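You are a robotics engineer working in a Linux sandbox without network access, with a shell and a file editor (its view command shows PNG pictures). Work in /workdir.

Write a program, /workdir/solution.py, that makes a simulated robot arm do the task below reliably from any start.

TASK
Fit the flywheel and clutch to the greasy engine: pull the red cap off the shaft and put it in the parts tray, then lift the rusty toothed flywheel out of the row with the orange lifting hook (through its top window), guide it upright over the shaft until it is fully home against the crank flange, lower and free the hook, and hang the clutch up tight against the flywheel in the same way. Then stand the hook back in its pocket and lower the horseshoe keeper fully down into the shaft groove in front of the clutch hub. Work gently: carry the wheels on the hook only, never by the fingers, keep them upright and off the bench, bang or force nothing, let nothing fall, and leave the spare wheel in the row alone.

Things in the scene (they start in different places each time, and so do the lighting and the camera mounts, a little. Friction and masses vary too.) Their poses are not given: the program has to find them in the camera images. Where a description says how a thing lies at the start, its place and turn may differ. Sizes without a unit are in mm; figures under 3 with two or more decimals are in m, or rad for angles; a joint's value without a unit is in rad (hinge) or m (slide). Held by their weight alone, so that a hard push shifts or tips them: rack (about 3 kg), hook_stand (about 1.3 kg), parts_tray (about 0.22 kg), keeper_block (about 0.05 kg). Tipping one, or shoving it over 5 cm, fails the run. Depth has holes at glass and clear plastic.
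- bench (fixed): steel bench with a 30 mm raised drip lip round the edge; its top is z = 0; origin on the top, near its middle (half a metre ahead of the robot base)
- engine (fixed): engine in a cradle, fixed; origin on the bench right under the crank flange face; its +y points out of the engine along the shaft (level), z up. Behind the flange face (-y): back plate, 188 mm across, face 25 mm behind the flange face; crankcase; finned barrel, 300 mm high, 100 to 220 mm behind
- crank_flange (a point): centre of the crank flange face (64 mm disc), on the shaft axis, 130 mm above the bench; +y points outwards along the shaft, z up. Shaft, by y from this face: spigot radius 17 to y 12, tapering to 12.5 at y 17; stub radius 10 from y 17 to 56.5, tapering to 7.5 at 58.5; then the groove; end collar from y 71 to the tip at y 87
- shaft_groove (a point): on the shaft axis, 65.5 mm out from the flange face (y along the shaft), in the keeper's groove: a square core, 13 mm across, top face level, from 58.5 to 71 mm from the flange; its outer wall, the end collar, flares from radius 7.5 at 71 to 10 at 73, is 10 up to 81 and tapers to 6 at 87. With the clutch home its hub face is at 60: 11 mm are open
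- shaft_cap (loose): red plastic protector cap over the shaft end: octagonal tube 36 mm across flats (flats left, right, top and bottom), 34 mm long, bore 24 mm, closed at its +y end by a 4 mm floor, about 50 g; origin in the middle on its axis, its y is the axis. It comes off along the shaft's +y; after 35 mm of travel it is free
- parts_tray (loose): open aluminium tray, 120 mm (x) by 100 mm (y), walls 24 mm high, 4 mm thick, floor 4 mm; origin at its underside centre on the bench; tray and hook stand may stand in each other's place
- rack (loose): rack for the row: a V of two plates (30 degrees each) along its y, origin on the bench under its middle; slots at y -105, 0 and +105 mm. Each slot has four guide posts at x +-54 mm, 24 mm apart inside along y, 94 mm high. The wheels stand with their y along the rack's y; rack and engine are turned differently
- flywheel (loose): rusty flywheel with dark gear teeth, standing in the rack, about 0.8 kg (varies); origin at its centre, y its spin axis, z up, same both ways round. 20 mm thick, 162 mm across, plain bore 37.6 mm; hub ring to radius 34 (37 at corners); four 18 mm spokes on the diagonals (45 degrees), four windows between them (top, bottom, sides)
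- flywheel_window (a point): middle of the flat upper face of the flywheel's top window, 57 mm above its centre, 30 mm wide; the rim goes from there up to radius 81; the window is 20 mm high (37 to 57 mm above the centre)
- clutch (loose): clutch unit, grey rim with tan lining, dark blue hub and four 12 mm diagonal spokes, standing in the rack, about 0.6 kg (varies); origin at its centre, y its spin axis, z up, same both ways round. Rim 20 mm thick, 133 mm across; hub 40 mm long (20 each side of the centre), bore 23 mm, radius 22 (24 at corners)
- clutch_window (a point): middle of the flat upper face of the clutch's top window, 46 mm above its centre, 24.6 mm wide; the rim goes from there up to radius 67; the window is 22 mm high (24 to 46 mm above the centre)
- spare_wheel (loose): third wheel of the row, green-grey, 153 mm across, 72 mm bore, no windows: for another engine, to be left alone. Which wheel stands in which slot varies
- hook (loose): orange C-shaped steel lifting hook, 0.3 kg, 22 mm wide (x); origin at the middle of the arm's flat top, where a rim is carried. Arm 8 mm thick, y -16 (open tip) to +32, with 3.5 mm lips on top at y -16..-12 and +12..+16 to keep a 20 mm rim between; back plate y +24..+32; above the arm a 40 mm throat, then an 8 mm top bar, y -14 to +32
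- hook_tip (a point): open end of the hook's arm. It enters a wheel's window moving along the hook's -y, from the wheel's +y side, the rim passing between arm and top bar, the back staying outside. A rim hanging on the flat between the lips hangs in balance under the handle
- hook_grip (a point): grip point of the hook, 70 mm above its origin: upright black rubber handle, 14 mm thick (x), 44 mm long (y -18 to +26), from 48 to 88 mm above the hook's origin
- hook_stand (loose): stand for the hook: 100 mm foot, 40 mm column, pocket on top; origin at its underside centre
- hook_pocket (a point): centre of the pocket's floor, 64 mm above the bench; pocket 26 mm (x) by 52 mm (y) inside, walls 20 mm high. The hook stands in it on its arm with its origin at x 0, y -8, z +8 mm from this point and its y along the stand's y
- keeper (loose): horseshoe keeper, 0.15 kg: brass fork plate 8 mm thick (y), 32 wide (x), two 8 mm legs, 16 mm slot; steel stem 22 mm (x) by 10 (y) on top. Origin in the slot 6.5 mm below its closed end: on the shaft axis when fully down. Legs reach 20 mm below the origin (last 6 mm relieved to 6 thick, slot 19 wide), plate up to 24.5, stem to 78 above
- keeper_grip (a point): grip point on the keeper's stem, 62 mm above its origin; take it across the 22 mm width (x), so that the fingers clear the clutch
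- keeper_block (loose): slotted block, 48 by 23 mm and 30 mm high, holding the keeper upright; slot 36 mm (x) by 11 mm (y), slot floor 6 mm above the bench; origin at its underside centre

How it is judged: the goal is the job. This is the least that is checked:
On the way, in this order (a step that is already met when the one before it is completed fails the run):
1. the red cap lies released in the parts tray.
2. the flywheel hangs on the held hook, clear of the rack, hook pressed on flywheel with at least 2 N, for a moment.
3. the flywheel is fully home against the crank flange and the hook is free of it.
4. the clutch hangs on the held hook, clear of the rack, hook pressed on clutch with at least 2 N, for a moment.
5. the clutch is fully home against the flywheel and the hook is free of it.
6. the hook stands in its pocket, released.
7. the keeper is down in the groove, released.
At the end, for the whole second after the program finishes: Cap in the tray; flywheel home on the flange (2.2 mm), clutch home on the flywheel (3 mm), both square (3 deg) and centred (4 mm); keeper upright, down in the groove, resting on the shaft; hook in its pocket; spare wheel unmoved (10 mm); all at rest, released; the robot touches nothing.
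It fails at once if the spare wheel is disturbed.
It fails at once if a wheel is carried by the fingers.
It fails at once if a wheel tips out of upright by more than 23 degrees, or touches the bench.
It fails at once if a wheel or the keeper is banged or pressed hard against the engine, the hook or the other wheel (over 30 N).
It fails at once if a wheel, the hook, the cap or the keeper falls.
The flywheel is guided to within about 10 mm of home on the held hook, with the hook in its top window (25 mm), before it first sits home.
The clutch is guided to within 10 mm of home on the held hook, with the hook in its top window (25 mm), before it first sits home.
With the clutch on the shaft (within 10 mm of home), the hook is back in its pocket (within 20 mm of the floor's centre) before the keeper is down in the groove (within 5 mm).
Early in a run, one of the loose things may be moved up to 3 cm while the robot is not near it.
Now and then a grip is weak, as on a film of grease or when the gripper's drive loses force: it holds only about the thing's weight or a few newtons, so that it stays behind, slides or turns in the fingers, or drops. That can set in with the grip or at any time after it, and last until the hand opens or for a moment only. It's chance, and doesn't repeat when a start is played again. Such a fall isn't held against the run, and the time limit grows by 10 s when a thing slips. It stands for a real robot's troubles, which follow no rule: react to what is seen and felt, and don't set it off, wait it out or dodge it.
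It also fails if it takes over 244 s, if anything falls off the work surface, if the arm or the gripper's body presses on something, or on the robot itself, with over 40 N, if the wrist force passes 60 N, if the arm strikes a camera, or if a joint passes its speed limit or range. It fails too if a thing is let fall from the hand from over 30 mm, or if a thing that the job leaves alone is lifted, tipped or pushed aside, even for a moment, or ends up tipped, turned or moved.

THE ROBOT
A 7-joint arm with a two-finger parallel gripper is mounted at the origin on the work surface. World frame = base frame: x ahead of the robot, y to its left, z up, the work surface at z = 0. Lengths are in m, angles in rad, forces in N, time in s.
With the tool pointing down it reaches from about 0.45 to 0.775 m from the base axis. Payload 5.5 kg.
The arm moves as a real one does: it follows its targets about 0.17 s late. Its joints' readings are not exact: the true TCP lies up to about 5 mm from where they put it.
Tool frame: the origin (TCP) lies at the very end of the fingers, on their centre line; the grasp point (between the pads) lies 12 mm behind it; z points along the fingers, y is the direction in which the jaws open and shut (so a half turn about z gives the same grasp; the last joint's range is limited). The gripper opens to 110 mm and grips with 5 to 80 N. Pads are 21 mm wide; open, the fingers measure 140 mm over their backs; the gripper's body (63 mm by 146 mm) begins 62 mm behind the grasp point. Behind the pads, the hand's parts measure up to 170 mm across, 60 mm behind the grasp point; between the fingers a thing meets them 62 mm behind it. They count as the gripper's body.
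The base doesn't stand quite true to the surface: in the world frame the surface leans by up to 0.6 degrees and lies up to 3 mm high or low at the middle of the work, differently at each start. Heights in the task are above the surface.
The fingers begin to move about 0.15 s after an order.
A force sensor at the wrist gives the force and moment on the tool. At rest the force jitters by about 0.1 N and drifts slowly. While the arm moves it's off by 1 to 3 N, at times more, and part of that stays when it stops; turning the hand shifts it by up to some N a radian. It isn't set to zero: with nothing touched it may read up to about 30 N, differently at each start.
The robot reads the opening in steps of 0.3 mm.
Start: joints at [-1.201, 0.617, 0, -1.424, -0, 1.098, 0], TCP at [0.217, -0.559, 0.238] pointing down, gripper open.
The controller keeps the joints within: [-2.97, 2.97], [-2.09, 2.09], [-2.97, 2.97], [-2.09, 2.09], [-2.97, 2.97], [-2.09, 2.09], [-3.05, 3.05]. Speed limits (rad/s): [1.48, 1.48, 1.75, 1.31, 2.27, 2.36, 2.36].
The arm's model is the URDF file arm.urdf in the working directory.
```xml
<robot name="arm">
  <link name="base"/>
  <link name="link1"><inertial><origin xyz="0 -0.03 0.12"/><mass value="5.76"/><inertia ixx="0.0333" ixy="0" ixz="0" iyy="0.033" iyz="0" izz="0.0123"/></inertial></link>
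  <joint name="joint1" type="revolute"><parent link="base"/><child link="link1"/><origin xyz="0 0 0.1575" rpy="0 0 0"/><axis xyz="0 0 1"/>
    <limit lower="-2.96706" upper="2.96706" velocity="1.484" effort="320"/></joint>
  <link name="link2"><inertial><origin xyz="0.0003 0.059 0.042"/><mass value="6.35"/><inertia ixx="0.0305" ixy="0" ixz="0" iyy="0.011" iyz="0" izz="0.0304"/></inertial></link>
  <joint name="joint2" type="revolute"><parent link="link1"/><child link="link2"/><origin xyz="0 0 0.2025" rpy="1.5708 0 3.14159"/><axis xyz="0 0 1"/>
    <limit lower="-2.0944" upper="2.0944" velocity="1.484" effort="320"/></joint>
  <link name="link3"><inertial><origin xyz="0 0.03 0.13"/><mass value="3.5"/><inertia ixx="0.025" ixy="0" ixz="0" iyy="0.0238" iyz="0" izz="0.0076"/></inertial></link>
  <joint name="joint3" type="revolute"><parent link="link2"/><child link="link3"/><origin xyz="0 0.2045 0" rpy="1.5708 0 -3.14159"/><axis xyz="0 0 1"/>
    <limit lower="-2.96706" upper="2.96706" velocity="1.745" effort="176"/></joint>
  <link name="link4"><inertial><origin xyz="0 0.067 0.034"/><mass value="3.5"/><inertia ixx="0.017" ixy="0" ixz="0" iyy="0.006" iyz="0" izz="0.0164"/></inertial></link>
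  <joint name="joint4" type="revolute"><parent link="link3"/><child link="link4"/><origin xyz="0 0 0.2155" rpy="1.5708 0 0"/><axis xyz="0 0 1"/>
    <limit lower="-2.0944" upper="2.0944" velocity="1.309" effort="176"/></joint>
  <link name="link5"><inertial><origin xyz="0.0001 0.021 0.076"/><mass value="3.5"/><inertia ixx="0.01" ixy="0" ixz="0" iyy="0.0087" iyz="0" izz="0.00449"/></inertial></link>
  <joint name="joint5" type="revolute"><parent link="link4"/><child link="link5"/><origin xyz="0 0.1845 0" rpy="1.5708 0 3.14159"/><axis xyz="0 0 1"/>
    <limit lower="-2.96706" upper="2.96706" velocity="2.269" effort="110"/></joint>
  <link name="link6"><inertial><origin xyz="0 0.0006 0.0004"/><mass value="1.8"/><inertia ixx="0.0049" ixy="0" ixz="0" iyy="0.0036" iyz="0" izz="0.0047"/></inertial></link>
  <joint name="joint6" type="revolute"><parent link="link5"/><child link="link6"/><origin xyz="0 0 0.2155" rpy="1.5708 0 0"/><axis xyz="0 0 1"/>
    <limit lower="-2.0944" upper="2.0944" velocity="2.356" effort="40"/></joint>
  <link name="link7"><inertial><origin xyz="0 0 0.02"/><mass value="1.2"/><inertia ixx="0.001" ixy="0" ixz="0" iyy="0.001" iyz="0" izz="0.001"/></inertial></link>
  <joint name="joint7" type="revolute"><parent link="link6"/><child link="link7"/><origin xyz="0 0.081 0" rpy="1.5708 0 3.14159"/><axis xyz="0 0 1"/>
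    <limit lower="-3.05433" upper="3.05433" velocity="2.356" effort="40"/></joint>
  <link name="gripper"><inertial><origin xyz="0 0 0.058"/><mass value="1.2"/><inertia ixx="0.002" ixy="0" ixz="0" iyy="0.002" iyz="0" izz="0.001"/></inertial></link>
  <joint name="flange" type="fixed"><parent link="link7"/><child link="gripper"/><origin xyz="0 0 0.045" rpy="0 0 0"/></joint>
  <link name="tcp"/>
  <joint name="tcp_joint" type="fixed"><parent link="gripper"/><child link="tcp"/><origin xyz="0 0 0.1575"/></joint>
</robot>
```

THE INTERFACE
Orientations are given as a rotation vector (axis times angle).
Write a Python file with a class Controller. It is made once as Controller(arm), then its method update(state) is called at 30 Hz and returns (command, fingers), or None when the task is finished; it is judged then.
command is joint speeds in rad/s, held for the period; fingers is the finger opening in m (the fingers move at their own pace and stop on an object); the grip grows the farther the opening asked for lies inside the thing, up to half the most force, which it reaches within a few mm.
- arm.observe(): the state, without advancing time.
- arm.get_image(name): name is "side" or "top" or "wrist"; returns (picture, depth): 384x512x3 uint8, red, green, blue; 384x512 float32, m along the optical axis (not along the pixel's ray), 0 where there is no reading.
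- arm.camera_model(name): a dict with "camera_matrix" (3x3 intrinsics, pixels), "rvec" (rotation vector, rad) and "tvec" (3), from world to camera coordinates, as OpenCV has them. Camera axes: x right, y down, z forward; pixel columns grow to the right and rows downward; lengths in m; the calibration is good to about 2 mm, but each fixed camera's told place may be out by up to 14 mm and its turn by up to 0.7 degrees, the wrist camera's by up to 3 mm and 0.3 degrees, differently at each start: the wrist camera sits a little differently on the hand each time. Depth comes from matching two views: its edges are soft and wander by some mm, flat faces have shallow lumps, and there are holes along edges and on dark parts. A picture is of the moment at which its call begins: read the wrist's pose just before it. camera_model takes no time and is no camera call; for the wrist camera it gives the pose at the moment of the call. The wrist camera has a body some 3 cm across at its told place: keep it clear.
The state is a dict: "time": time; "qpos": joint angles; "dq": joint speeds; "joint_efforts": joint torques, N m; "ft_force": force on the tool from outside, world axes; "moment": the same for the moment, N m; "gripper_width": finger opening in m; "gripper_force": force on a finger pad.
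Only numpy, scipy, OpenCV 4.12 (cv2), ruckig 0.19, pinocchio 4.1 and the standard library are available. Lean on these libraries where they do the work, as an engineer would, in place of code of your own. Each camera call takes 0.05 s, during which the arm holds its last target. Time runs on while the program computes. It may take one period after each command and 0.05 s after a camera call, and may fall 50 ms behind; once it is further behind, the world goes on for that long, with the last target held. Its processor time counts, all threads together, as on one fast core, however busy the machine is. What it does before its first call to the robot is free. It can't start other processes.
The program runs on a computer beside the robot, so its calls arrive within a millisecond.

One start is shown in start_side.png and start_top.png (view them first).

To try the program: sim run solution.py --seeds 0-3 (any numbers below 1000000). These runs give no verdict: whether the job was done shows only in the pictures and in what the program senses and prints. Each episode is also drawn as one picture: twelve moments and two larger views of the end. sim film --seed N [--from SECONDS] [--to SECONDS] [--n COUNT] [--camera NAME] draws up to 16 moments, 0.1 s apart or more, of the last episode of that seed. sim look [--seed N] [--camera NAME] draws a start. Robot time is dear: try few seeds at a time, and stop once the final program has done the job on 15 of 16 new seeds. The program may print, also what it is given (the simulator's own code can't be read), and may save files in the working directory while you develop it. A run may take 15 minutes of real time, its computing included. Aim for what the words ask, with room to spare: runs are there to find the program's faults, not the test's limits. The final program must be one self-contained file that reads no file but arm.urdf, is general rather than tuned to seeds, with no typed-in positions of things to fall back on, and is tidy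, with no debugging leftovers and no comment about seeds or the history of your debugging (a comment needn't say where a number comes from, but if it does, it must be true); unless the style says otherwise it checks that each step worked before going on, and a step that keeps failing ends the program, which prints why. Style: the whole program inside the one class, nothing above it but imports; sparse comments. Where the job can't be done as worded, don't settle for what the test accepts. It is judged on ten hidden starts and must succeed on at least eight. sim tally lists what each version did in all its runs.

View /workdir/start_side.png

View /workdir/start_top.png

```bash
cd /workdir; ls -la; sim --help; sim run --help; sim look --help; nproc; python3 -c "import matplotlib; print(matplotlib.__version__)"; python3 --version; pip list 2>/dev/null
```

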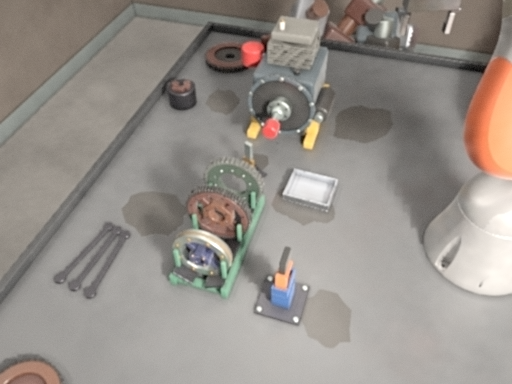

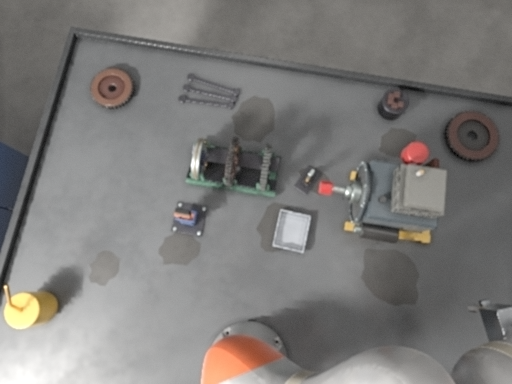

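```text
total 496
drwxr-xr-x  3 agent agent   4096 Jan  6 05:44 .
drwxr-xr-x 23 root  root    4096 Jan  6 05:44 ..
-rw-r--r--  1 agent agent   3287 Jan  1  1970 arm.urdf
drwxr-xr-x  2 agent agent   4096 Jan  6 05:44 pics
-rw-r--r--  1 agent agent 253722 Jan  1  1970 start_side.png
-rw-r--r--  1 agent agent 234692 Jan  1  1970 start_top.png
usage: sim [-h] {run,look,film,tally} ...

positional arguments:
  {run,look,film,tally}

options:
  -h, --help            show this help message and exit
usage: sim run [-h] [--seeds SEEDS] [--film] program

positional arguments:
  program

options:
  -h, --help     show this help message and exit
  --seeds SEEDS
  --film
usage: sim look [-h] [--seed SEED] [--camera CAMERA]

options:
  -h, --help       show this help message and exit
  --seed SEED
  --camera CAMERA
4
Python 3.13.15
Traceback (most recent call last):
  File "<string>", line 1, in <module>
    import matplotlib; print(matplotlib.__version__)
    ^^^^^^^^^^^^^^^^^
ModuleNotFoundError: No module named 'matplotlib'
```

```bash
cd /workdir; for s in 1 2 3 4 5 6; do sim look --seed $s --camera top; sim look --seed $s --camera side; done; sim look --seed 1 --camera wrist; ls pics; sim film --help; sim tally; python3 -c "import cv2, scipy, pinocchio, ruckig; print('ok')"
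```

```text
picture: /workdir/pics/look_1.png
picture: /workdir/pics/look_2.png
picture: /workdir/pics/look_3.png
picture: /workdir/pics/look_4.png
picture: /workdir/pics/look_5.png
picture: /workdir/pics/look_6.png
picture: /workdir/pics/look_7.png
picture: /workdir/pics/look_8.png
picture: /workdir/pics/look_9.png
picture: /workdir/pics/look_10.png
picture: /workdir/pics/look_11.png
picture: /workdir/pics/look_12.png
picture: /workdir/pics/look_13.png
look_1.png
look_10.png
look_11.png
look_12.png
look_13.png
look_2.png
look_3.png
look_4.png
look_5.png
look_6.png
look_7.png
look_8.png
look_9.png
usage: sim film [-h] [--seed SEED] [--from START] [--to STOP] [--n N]
                [--camera CAMERA]

options:
  -h, --help       show this help message and exit
  --seed SEED
  --from START
  --to STOP
  --n N
  --camera CAMERA
no runs yet
ok
```

```bash
cd /workdir; python3 -c "
import cv2,numpy as np
im=[cv2.imread(f'pics/look_{i}.png') for i in range(1,14)]
print([i.shape for i in im])
cv2.imwrite('/tmp/tops.png',np.vstack([np.hstack(im[0:6:2]),np.hstack(im[6:12:2])]))
cv2.imwrite('/tmp/sides.png',np.vstack([np.hstack(im[1:6:2]),np.hstack(im[7:12:2])]))
"
```

View /tmp/tops.png

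View /tmp/sides.png

View /workdir/pics/look_13.png

```text
[(384, 512, 3), (384, 512, 3), (384, 512, 3), (384, 512, 3), (384, 512, 3), (384, 512, 3), (384, 512, 3), (384, 512, 3), (384, 512, 3), (384, 512, 3), (384, 512, 3), (384, 512, 3), (384, 512, 3)]
```

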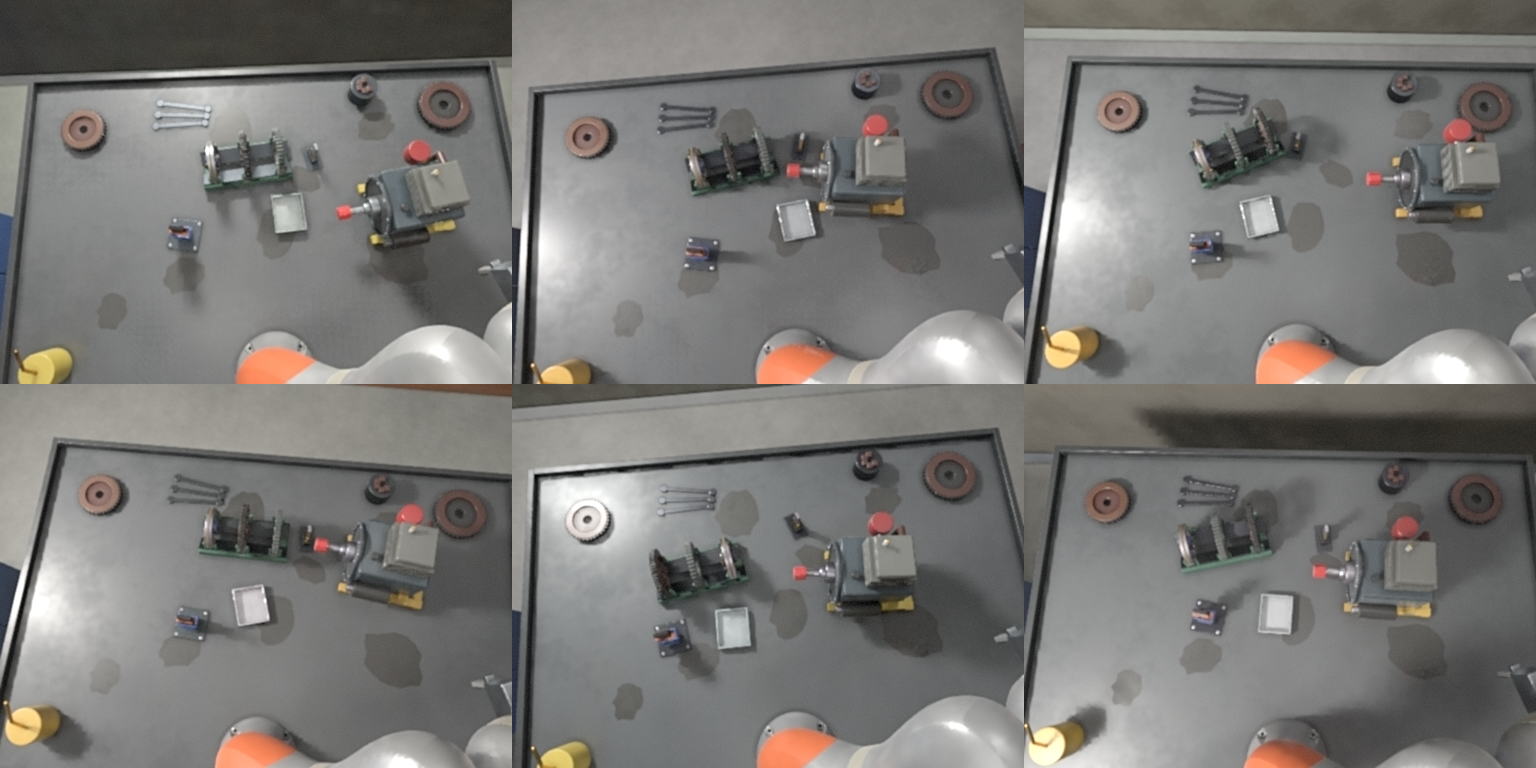

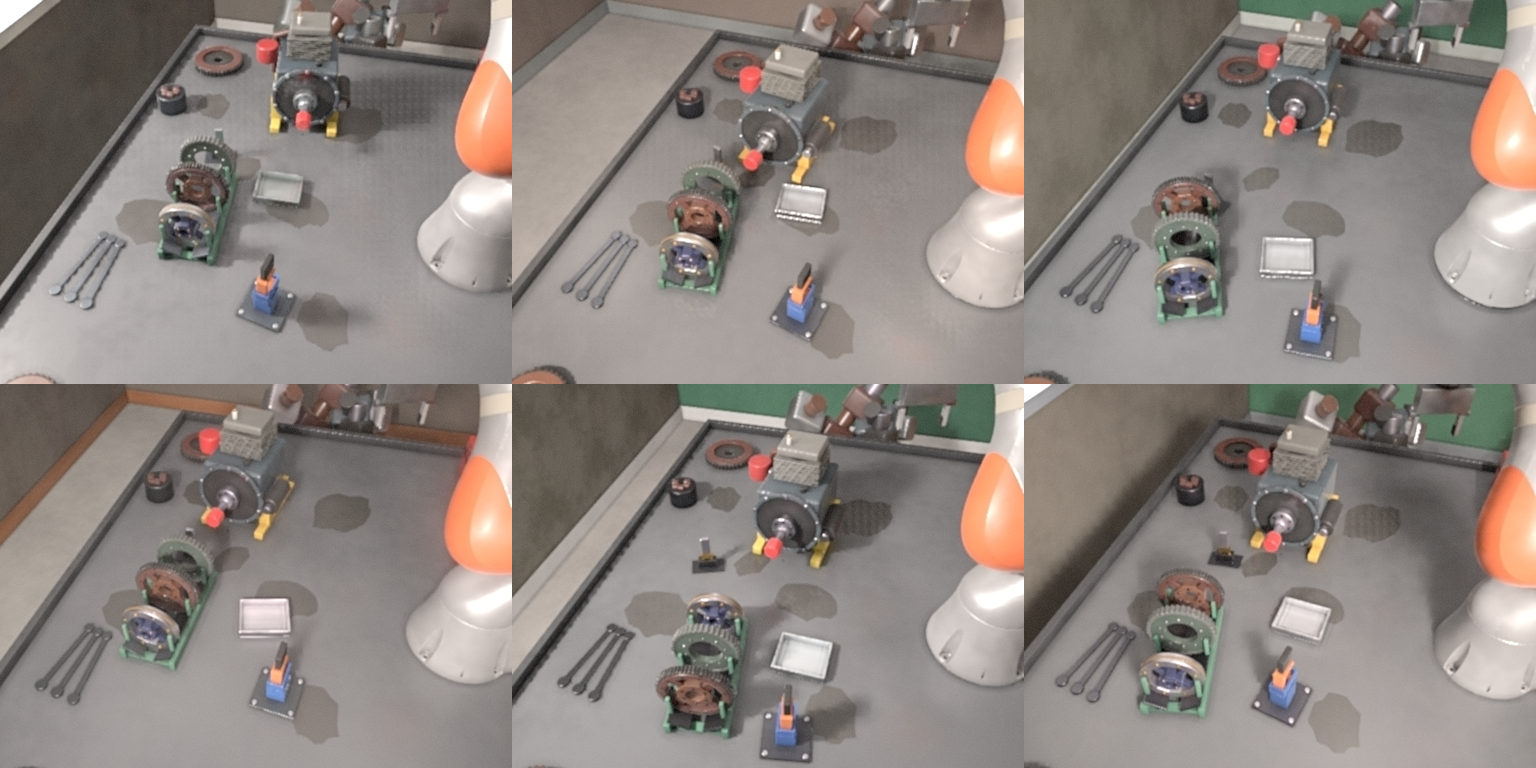

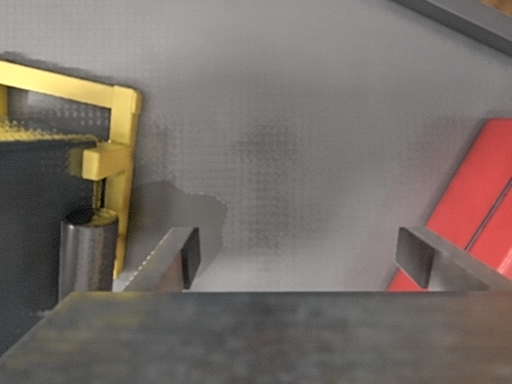

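```bash
cd /workdir; mkdir -p dev data; cat > dev/cap0.py <<'E'
import numpy as np, pickle, time, os
import pinocchio as pin
class Controller:
    def __init__(self, arm):
        self.arm=arm; self.n=0
    def update(self, s):
        a=self.arm
        d={'s':s}
        for c in ('top','side','wrist'):
            d[c]=(a.camera_model(c),)+tuple(a.get_image(c))
        print(s); print([d[c][0] for c in ('top','side','wrist')])
        print(a.observe()['time'])
        i=0
        while os.path.exists(f'/workdir/data/c0_{i}.pkl'): i+=1
        pickle.dump(d,open(f'/workdir/data/c0_{i}.pkl','wb'))
        return None
E
time sim run dev/cap0.py --seeds 0-7; ls data pics
```

```text
seed 0: ran (1.45 s)
  peaks (forces smoothed over 0.04 s; joint_speed as a share of its limit): {'wrist_N': 0.02, 'joint_speed': 0.0}
  printed:
    {'time': 0.0, 'qpos': array([-1.20100103e+00,  6.17299585e-01,  2.07419351e-06, -1.42439916e+00,
            8.90991726e-08,  1.09829847e+00,  1.99114359e-06]), 'dq': array([-1.09911798e-03, -4.91902844e-04, -9.90892711e-04, -3.11382984e-04,
            3.67622189e-04,  1.21431733e-03,  9.79346863e-05]), 'joint_efforts': array([-1.19123231e-01, -6.02186446e+01, -5.93075589e-01,  2.47331424e+01,
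           -6.51145367e-01,  1.80956023e-03,  1.81810137e-02]), 'ft_force': array([  8.76695249,  16.99233306, -28.47123119]), 'moment': array([ 0.59942323, -0.57788722, -0.16201032]), 'gripper_force': 0.0, 'gripper_width': 0.11052300000000001}
    [{'camera_matrix': array([[388.19461199,   0.        , 258.84270484],
           [  0.        , 388.19461199, 194.02952484],
           [  0.        ,   0.        ,   1.        ]]), 'rvec': array([ 2.06872703, -2.13364634,  0.22960164]), 'tvec': array([0.03938128, 0.54113918, 1.14302656])}, {'camera_matrix': array([[486.59423719,   0.        , 252.82488218],
           [  0.        , 486.59423719, 184.93383692],
           [  0.        ,   0.        ,   1.        ]]), 'rvec': array([ 0.44860929, -2.7860863 ,  1.13236726]), 'tvec': array([0.5044984 , 0.17759099, 1.13228064])}, {'camera_matrix': array([[266.82859826,   0.        , 256.72760192],
           [  0.        , 266.82859826, 192.47577151],
           [  0.        ,   0.        ,   1.        ]]), 'rvec': array([-0.56322833,  3.01654281,  0.39100148]), 'tvec': array([0.02556063, 0.54722583, 0.53157598])}]
    0.15
seed 1: ran (1.45 s)
  peaks (forces smoothed over 0.04 s; joint_speed as a share of its limit): {'wrist_N': 0.03, 'joint_speed': 0.0}
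  printed:
    {'time': 0.0, 'qpos': array([-1.20099973e+00,  6.17300765e-01,  3.31256477e-07, -1.42440032e+00,
            3.57503816e-07,  1.09830194e+00, -5.26203797e-07]), 'dq': array([-9.02710668e-04, -3.85602377e-04,  1.22729140e-03,  4.90557009e-05,
            6.01113671e-04,  9.79686705e-05,  5.10037489e-04]), 'joint_efforts': array([ 4.74436162e-01, -6.02905834e+01, -2.98959030e-01,  2.47127746e+01,
           -6.02790808e-01,  1.85525338e-02,  1.79109215e-02]), 'ft_force': array([  2.56973998, -16.09786439,  -7.33895551]), 'moment': array([-0.20029658, -0.0304269 , -0.01791377]), 'gripper_force': 0.0, 'gripper_width': 0.11052300000000001}
    [{'camera_matrix': array([[388.19461199,   0.        , 258.84270484],
           [  0.        , 388.19461199, 194.02952484],
           [  0.        ,   0.        ,   1.        ]]), 'rvec': array([ 2.05662987, -2.14083835,  0.22455369]), 'tvec': array([0.06957135, 0.52639808, 1.16020143])}, {'camera_matrix': array([[486.59423719,   0.        , 252.82488218],
           [  0.        , 486.59423719, 184.93383692],
           [  0.        ,   0.        ,   1.        ]]), 'rvec': array([ 0.38350693, -2.79020744,  1.13160435]), 'tvec': array([0.51112292, 0.15335998, 1.15606394])}, {'camera_matrix': array([[266.82859826,   0.        , 256.72760192],
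           [  0.        , 266.82859826, 192.47577151],
           [  0.        ,   0.        ,   1.        ]]), 'rvec': array([-0.56322828,  3.01654295,  0.39100132]), 'tvec': array([0.02556304, 0.54722571, 0.53157758])}]
    0.15
seed 2: ran (1.45 s)
  peaks (forces smoothed over 0.04 s; joint_speed as a share of its limit): {'wrist_N': 0.03, 'joint_speed': 0.0}
  printed:
    {'time': 0.0, 'qpos': array([-1.20099818e+00,  6.17300796e-01,  1.04617370e-06, -1.42439927e+00,
           -1.02855601e-06,  1.09830286e+00,  2.82608432e-07]), 'dq': array([ 0.00087373,  0.000282  ,  0.00051831, -0.00090699,  0.00046933,
            0.00030305,  0.00028169]), 'joint_efforts': array([-2.58401240e-01, -6.01945395e+01, -6.81456200e-01,  2.47421712e+01,
           -6.52668233e-01,  1.02431081e-03, -3.13154944e-03]), 'ft_force': array([ -0.65421061,  -6.21767565, -24.40624982]), 'moment': array([-0.04973446,  0.35947853, -0.09140459]), 'gripper_force': 0.0, 'gripper_width': 0.11052300000000001}
    [{'camera_matrix': array([[388.19461199,   0.        , 258.84270484],
           [  0.        , 388.19461199, 194.02952484],
           [  0.        ,   0.        ,   1.        ]]), 'rvec': array([ 1.99398588, -2.20163373,  0.25015018]), 'tvec': array([0.07965922, 0.54206808, 1.16595773])}, {'camera_matrix': array([[486.59423719,   0.        , 252.82488218],
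           [  0.        , 486.59423719, 184.93383692],
           [  0.        ,   0.        ,   1.        ]]), 'rvec': array([ 0.43434175, -2.77029308,  1.11558142]), 'tvec': array([0.53177269, 0.1764369 , 1.16343186])}, {'camera_matrix': array([[266.82859826,   0.        , 256.72760192],
           [  0.        , 266.82859826, 192.47577151],
           [  0.        ,   0.        ,   1.        ]]), 'rvec': array([-0.56322797,  3.01654309,  0.39100155]), 'tvec': array([0.0255649 , 0.54722193, 0.53157911])}]
    0.15
seed 3: ran (1.45 s)
  peaks (forces smoothed over 0.04 s; joint_speed as a share of its limit): {'wrist_N': 0.03, 'joint_speed': 0.0}
  printed:
    {'time': 0.0, 'qpos': array([-1.20099931e+00,  6.17300583e-01, -1.79758289e-07, -1.42439949e+00,
            2.11032315e-06,  1.09830102e+00,  6.47553683e-07]), 'dq': array([ 3.65020793e-05,  4.41158628e-04, -8.36280621e-05, -4.88522501e-04,
           -2.95576211e-04, -7.46690034e-04,  2.76714096e-04]), 'joint_efforts': array([-6.09128051e-01, -6.04155873e+01, -8.56442016e-01,  2.46146535e+01,
           -6.69858196e-01,  3.55998571e-02,  2.21661179e-02]), 'ft_force': array([ 7.98964015, -0.08332291,  0.64613165]), 'moment': array([ 0.00217824, -0.10377851, -0.06979701]), 'gripper_force': 0.0, 'gripper_width': 0.11052300000000001}
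    [{'camera_matrix': array([[388.19461199,   0.        , 258.84270484],
           [  0.        , 388.19461199, 194.02952484],
           [  0.        ,   0.        ,   1.        ]]), 'rvec': array([ 2.13397513, -2.08565204,  0.21160263]), 'tvec': array([0.0331435 , 0.51882031, 1.17380983])}, {'camera_matrix': array([[486.59423719,   0.        , 252.82488218],
           [  0.        , 486.59423719, 184.93383692],
           [  0.        ,   0.        ,   1.        ]]), 'rvec': array([ 0.4113162 , -2.74774344,  1.18712113]), 'tvec': array([0.49498652, 0.18590803, 1.14777996])}, {'camera_matrix': array([[266.82859826,   0.        , 256.72760192],
           [  0.        , 266.82859826, 192.47577151],
           [  0.        ,   0.        ,   1.        ]]), 'rvec': array([-0.56322819,  3.0165429 ,  0.39100122]), 'tvec': array([0.02556173, 0.54722526, 0.53157677])}]
    0.15
seed 4: ran (1.45 s)
  peaks (forces smoothed over 0.04 s; joint_speed as a share of its limit): {'wrist_N': 0.03, 'joint_speed': 0.0}
  printed:
    {'time': 0.0, 'qpos': array([-1.20099950e+00,  6.17300794e-01,  6.19805768e-07, -1.42439844e+00,
            5.47973498e-07,  1.09830113e+00, -2.10858319e-06]), 'dq': array([-2.93005375e-04, -4.83022485e-04, -2.34983870e-04,  2.62039894e-05,
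            5.43326005e-04, -4.58828845e-04,  5.17012373e-05]), 'joint_efforts': array([ 3.68591815e-01, -6.03928207e+01, -3.79684467e-01,  2.46605394e+01,
           -6.29217093e-01,  4.52008071e-02, -7.96635573e-03]), 'ft_force': array([-19.82635309,  -1.61166269,  -6.02394496]), 'moment': array([-0.00403233,  0.65639919, -0.12840394]), 'gripper_force': 0.0, 'gripper_width': 0.11052300000000001}
    [{'camera_matrix': array([[388.19461199,   0.        , 258.84270484],
           [  0.        , 388.19461199, 194.02952484],
           [  0.        ,   0.        ,   1.        ]]), 'rvec': array([ 2.1798086 , -2.01665237,  0.23303934]), 'tvec': array([0.00411984, 0.53364737, 1.16107972])}, {'camera_matrix': array([[486.59423719,   0.        , 252.82488218],
           [  0.        , 486.59423719, 184.93383692],
           [  0.        ,   0.        ,   1.        ]]), 'rvec': array([ 0.3752432 , -2.82211157,  1.1196383 ]), 'tvec': array([0.48894154, 0.16718724, 1.16090449])}, {'camera_matrix': array([[266.82859826,   0.        , 256.72760192],
           [  0.        , 266.82859826, 192.47577151],
           [  0.        ,   0.        ,   1.        ]]), 'rvec': array([-0.56322807,  3.01654293,  0.39100144]), 'tvec': array([0.02556345, 0.54722656, 0.53157792])}]
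    0.15
seed 5: ran (1.45 s)
  peaks (forces smoothed over 0.04 s; joint_speed as a share of its limit): {'wrist_N': 0.04, 'joint_speed': 0.0}
  printed:
    {'time': 0.0, 'qpos': array([-1.20099912e+00,  6.17299492e-01,  3.61007239e-07, -1.42440136e+00,
            9.21285895e-07,  1.09829955e+00, -2.50649739e-06]), 'dq': array([-0.00058812, -0.00096434,  0.0005134 , -0.00052874,  0.00018967,
           -0.00240051, -0.00043608]), 'joint_efforts': array([-1.71487105e-01, -6.01408137e+01, -6.22203523e-01,  2.47522346e+01,
           -6.62657707e-01, -1.15903178e-02,  2.63254413e-02]), 'ft_force': array([  3.94757486, -20.00791158,  -3.89076299]), 'moment': array([-1.09923791, -0.32911679,  0.59027352]), 'gripper_force': 0.0, 'gripper_width': 0.11052300000000001}
    [{'camera_matrix': array([[388.19461199,   0.        , 258.84270484],
           [  0.        , 388.19461199, 194.02952484],
           [  0.        ,   0.        ,   1.        ]]), 'rvec': array([ 1.98822032, -2.21509652,  0.23383554]), 'tvec': array([0.0817803 , 0.52134082, 1.14866714])}, {'camera_matrix': array([[486.59423719,   0.        , 252.82488218],
           [  0.        , 486.59423719, 184.93383692],
           [  0.        ,   0.        ,   1.        ]]), 'rvec': array([ 0.38528267, -2.7656526 ,  1.12585032]), 'tvec': array([0.50802202, 0.1700517 , 1.15081069])}, {'camera_matrix': array([[266.82859826,   0.        , 256.72760192],
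           [  0.        , 266.82859826, 192.47577151],
           [  0.        ,   0.        ,   1.        ]]), 'rvec': array([-0.56322821,  3.01654297,  0.39100129]), 'tvec': array([0.02556332, 0.54722215, 0.53157797])}]
    0.15
seed 6: ran (1.45 s)
  peaks (forces smoothed over 0.04 s; joint_speed as a share of its limit): {'wrist_N': 0.03, 'joint_speed': 0.0}
  printed:
    {'time': 0.0, 'qpos': array([-1.20100108e+00,  6.17299211e-01,  1.49653285e-07, -1.42440011e+00,
           -1.44546585e-06,  1.09830244e+00, -2.70396541e-07]), 'dq': array([-2.45040181e-04, -2.24877251e-04, -1.10848973e-04,  1.44413393e-03,
            1.06989159e-05,  9.22104763e-04, -1.40874048e-05]), 'joint_efforts': array([ 3.79612242e-01, -6.02328075e+01, -3.62053975e-01,  2.47204965e+01,
           -6.43184072e-01,  1.66111433e-02,  4.05953293e-03]), 'ft_force': array([-8.92870895, 22.56740337,  2.52392268]), 'moment': array([0.64749592, 0.18028735, 0.67922493]), 'gripper_force': 0.0, 'gripper_width': 0.11052300000000001}
    [{'camera_matrix': array([[388.19461199,   0.        , 258.84270484],
           [  0.        , 388.19461199, 194.02952484],
           [  0.        ,   0.        ,   1.        ]]), 'rvec': array([ 2.14685527, -2.0868487 ,  0.22188805]), 'tvec': array([0.00539019, 0.54150123, 1.16347785])}, {'camera_matrix': array([[486.59423719,   0.        , 252.82488218],
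           [  0.        , 486.59423719, 184.93383692],
           [  0.        ,   0.        ,   1.        ]]), 'rvec': array([ 0.41580773, -2.78709765,  1.16137709]), 'tvec': array([0.49420298, 0.19474837, 1.15761334])}, {'camera_matrix': array([[266.82859826,   0.        , 256.72760192],
           [  0.        , 266.82859826, 192.47577151],
           [  0.        ,   0.        ,   1.        ]]), 'rvec': array([-0.56322788,  3.01654309,  0.39100119]), 'tvec': array([0.02556267, 0.54722597, 0.53157727])}]
    0.15
seed 7: ran (1.45 s)
  peaks (forces smoothed over 0.04 s; joint_speed as a share of its limit): {'wrist_N': 0.04, 'joint_speed': 0.0}
  printed:
    {'time': 0.0, 'qpos': array([-1.20100061e+00,  6.17300828e-01,  1.15603563e-07, -1.42440188e+00,
            4.83789726e-07,  1.09829979e+00, -2.84178252e-07]), 'dq': array([ 5.43961110e-05,  9.64114110e-05,  9.09379220e-04, -5.35176288e-04,
            4.93599516e-04,  6.63196792e-04, -4.83812891e-04]), 'joint_efforts': array([-4.08372675e-01, -6.02071932e+01, -7.85494880e-01,  2.47654010e+01,
           -6.73053204e-01, -2.18721037e-02,  1.97263925e-02]), 'ft_force': array([  4.73396529, -15.85788478,   1.77288621]), 'moment': array([-0.35606843, -0.08437536,  0.16616308]), 'gripper_force': 0.0, 'gripper_width': 0.11052300000000001}
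    [{'camera_matrix': array([[388.19461199,   0.        , 258.84270484],
           [  0.        , 388.19461199, 194.02952484],
           [  0.        ,   0.        ,   1.        ]]), 'rvec': array([ 2.19167203, -1.96941202,  0.24720404]), 'tvec': array([-0.00854862,  0.53472826,  1.13593939])}, {'camera_matrix': array([[486.59423719,   0.        , 252.82488218],
           [  0.        , 486.59423719, 184.93383692],
           [  0.        ,   0.        ,   1.        ]]), 'rvec': array([ 0.39163905, -2.78549123,  1.07840871]), 'tvec': array([0.50581594, 0.13703739, 1.14993338])}, {'camera_matrix': array([[266.82859826,   0.        , 256.72760192],
           [  0.        , 266.82859826, 192.47577151],
           [  0.        ,   0.        ,   1.        ]]), 'rvec': array([-0.56322811,  3.01654285,  0.39100134]), 'tvec': array([0.0255649 , 0.54722768, 0.53157899])}]
    0.15
8 run
data:
c0_0.pkl
c0_1.pkl
c0_2.pkl
c0_3.pkl
c0_4.pkl
c0_5.pkl
c0_6.pkl
c0_7.pkl

pics:
look_1.png
look_10.png
look_11.png
look_12.png
look_13.png
look_2.png
look_3.png
look_4.png
look_5.png
look_6.png
look_7.png
look_8.png
look_9.png

real	0m7.070s
user	0m0.028s
sys	0m0.003s
```

```bash
cd /workdir; cat > dev/u.py <<'E'
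import numpy as np, cv2, pickle, pinocchio as pin
np.set_printoptions(precision=4,suppress=True,linewidth=160)
M=pin.buildModelFromUrdf('/workdir/arm.urdf'); D=M.createData(); F=M.getFrameId('tcp')
def fk(q):
    pin.framesForwardKinematics(M,D,np.array(q)); return D.oMf[F].homogeneous.copy()
def camT(m):
    T=np.eye(4); T[:3,:3]=cv2.Rodrigues(np.array(m['rvec']))[0]; T[:3,3]=m['tvec']; return np.linalg.inv(T)
def cloud(m,d):
    K=m['camera_matrix']; v,u=np.mgrid[:384,:512]
    P=np.stack([(u-K[0,2])/K[0,0]*d,(v-K[1,2])/K[1,1]*d,d],-1); T=camT(m)
    return P@T[:3,:3].T+T[:3,3]
def cmap(z,a,b,valid):
    im=cv2.applyColorMap(np.clip((z-a)/(b-a)*255,0,255).astype(np.uint8),cv2.COLORMAP_TURBO); im[~valid]=0; return im
E
cat > /tmp/a.py <<'E'
import sys; sys.path.insert(0,'/workdir/dev')
from u import *
d=pickle.load(open('/workdir/data/c0_0.pkl','rb'))
T=fk(d['s']['qpos']); print(T); print(np.linalg.inv(T)@camT(d['wrist'][0]))
rows=[]
for c in ('top','side','wrist'):
    m,im,de=d[c]; P=cloud(m,de); print(camT(m))
    rows.append(np.hstack([im[...,::-1],cmap(P[...,2],-.02,.2,de>0),cmap(P[...,2],-.015,.015,de>0)]))
cv2.imwrite('/tmp/a.png',np.vstack(rows))
E
python3 /tmp/a.py
```

View /tmp/a.png

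```text
[[-0.3614  0.9324  0.0006  0.2169]
 [ 0.9324  0.3614 -0.0015 -0.5595]
 [-0.0016  0.     -1.      0.2375]
 [ 0.      0.      0.      1.    ]]
[[ 0.0005  0.9665  0.2567 -0.0649]
 [-1.      0.0007 -0.0007  0.0256]
 [-0.0009 -0.2567  0.9665 -0.1367]
 [ 0.      0.      0.      1.    ]]
[[-0.0385 -0.9745  0.2212  0.259 ]
 [-0.9992  0.0407  0.0054  0.0419]
 [-0.0142 -0.2208 -0.9752  1.2487]
 [ 0.      0.      0.      1.    ]]
[[-0.9625 -0.1921  0.1915  0.3   ]
 [-0.2712  0.691  -0.6701  0.8073]
 [-0.0036 -0.6969 -0.7172  0.9378]
 [ 0.      0.      0.      1.    ]]
[[-0.9326 -0.3488 -0.0929  0.2641]
 [-0.361   0.9018  0.2376 -0.6106]
 [ 0.0009  0.2551 -0.9669  0.3744]
 [ 0.      0.      0.      1.    ]]
```

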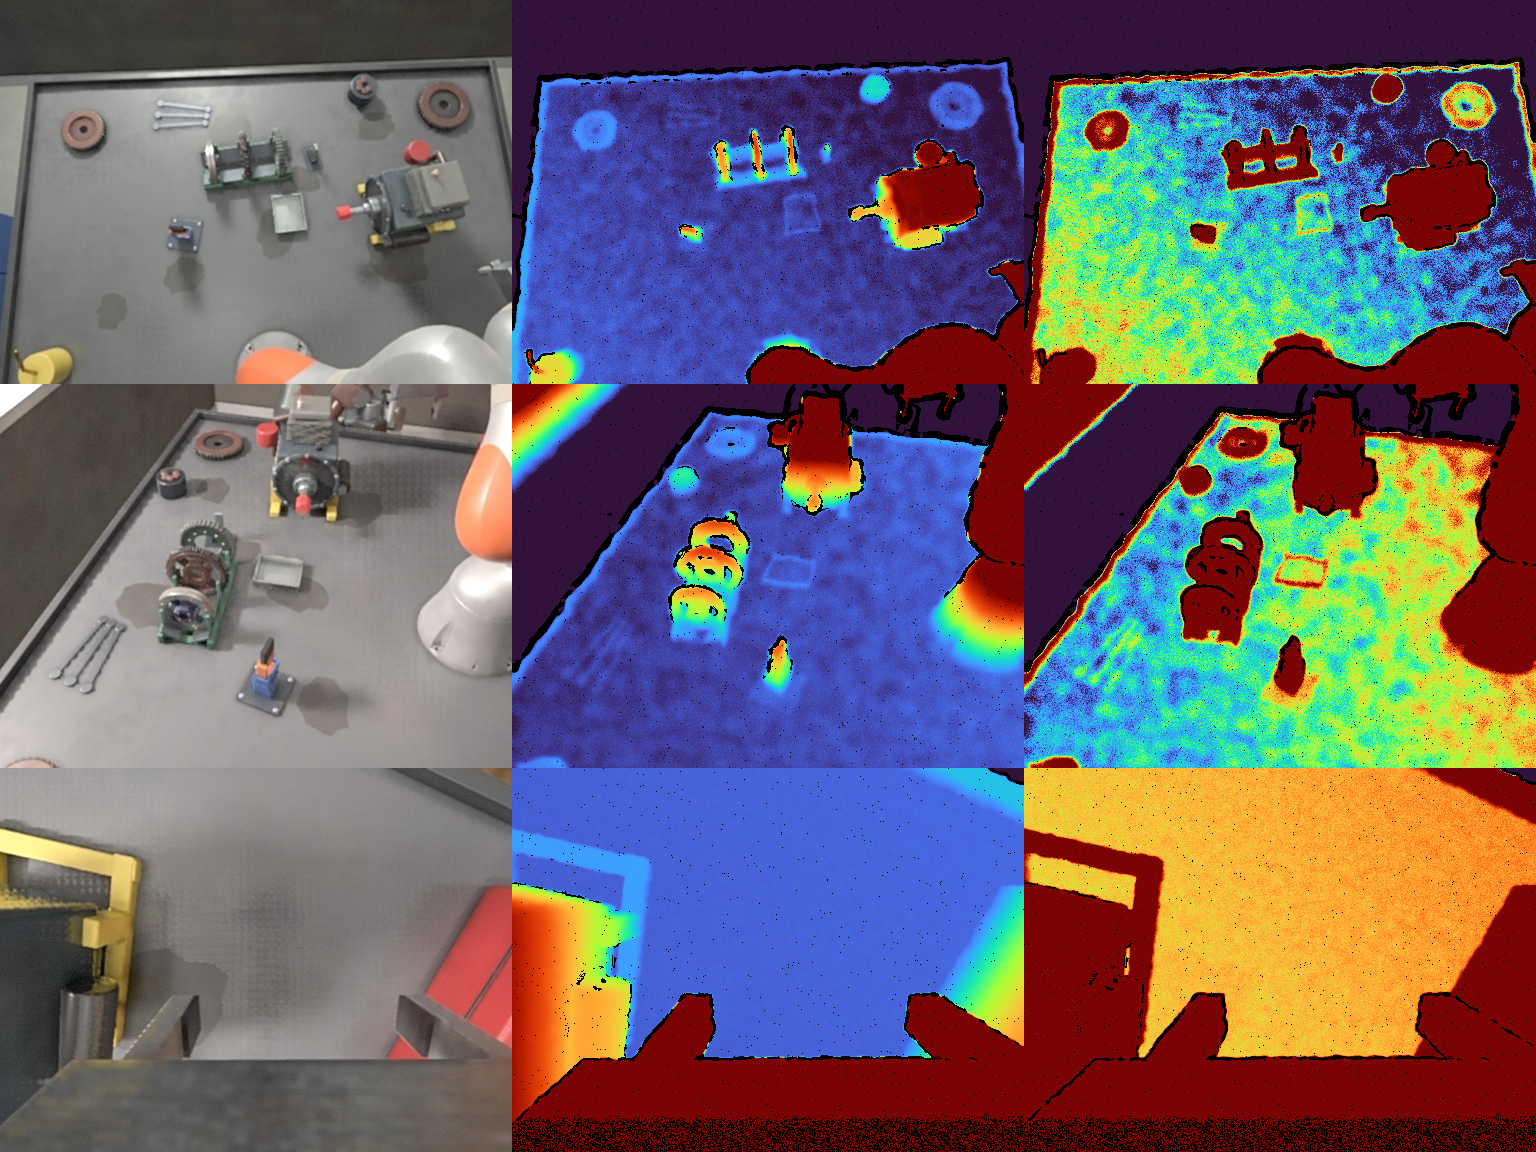

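```bash
cd /workdir; cat > /tmp/a.py <<'E'
import sys; sys.path.insert(0,'/workdir/dev')
from u import *
out=[]
for i in range(8):
    d=pickle.load(open(f'/workdir/data/c0_{i}.pkl','rb'))
    m,im,de=d['top']; P=cloud(m,de)
    ok=(de>0)&(P[...,0]>.25)&(P[...,0]<.9)&(abs(P[...,1])<.55)
    p=P[ok]; c=im[ok]; o=np.argsort(p[:,2]); p=p[o]; c=c[o]
    H=np.zeros((325,550,3),np.uint8); C=H.copy()
    col=cmap(p[:,2][:,None],-.02,.25,np.ones((len(p),1),bool))[:,0]
    for a,b,e in zip(p,c,col):
        u,v=int((.55-a[1])*500),int((.9-a[0])*500)
        H[v:v+2,u:u+2]=e; C[v:v+2,u:u+2]=b[::-1]
    for k in range(0,550,50): H[::4,k+25]=255
    for k in range(0,325,50): H[k,::4]=255
    out.append(H)
out.append(C)
cv2.imwrite('/tmp/a.png',np.vstack([np.hstack(out[i:i+3]) for i in (0,3,6)]))
E
python3 /tmp/a.py
```

View /tmp/a.png

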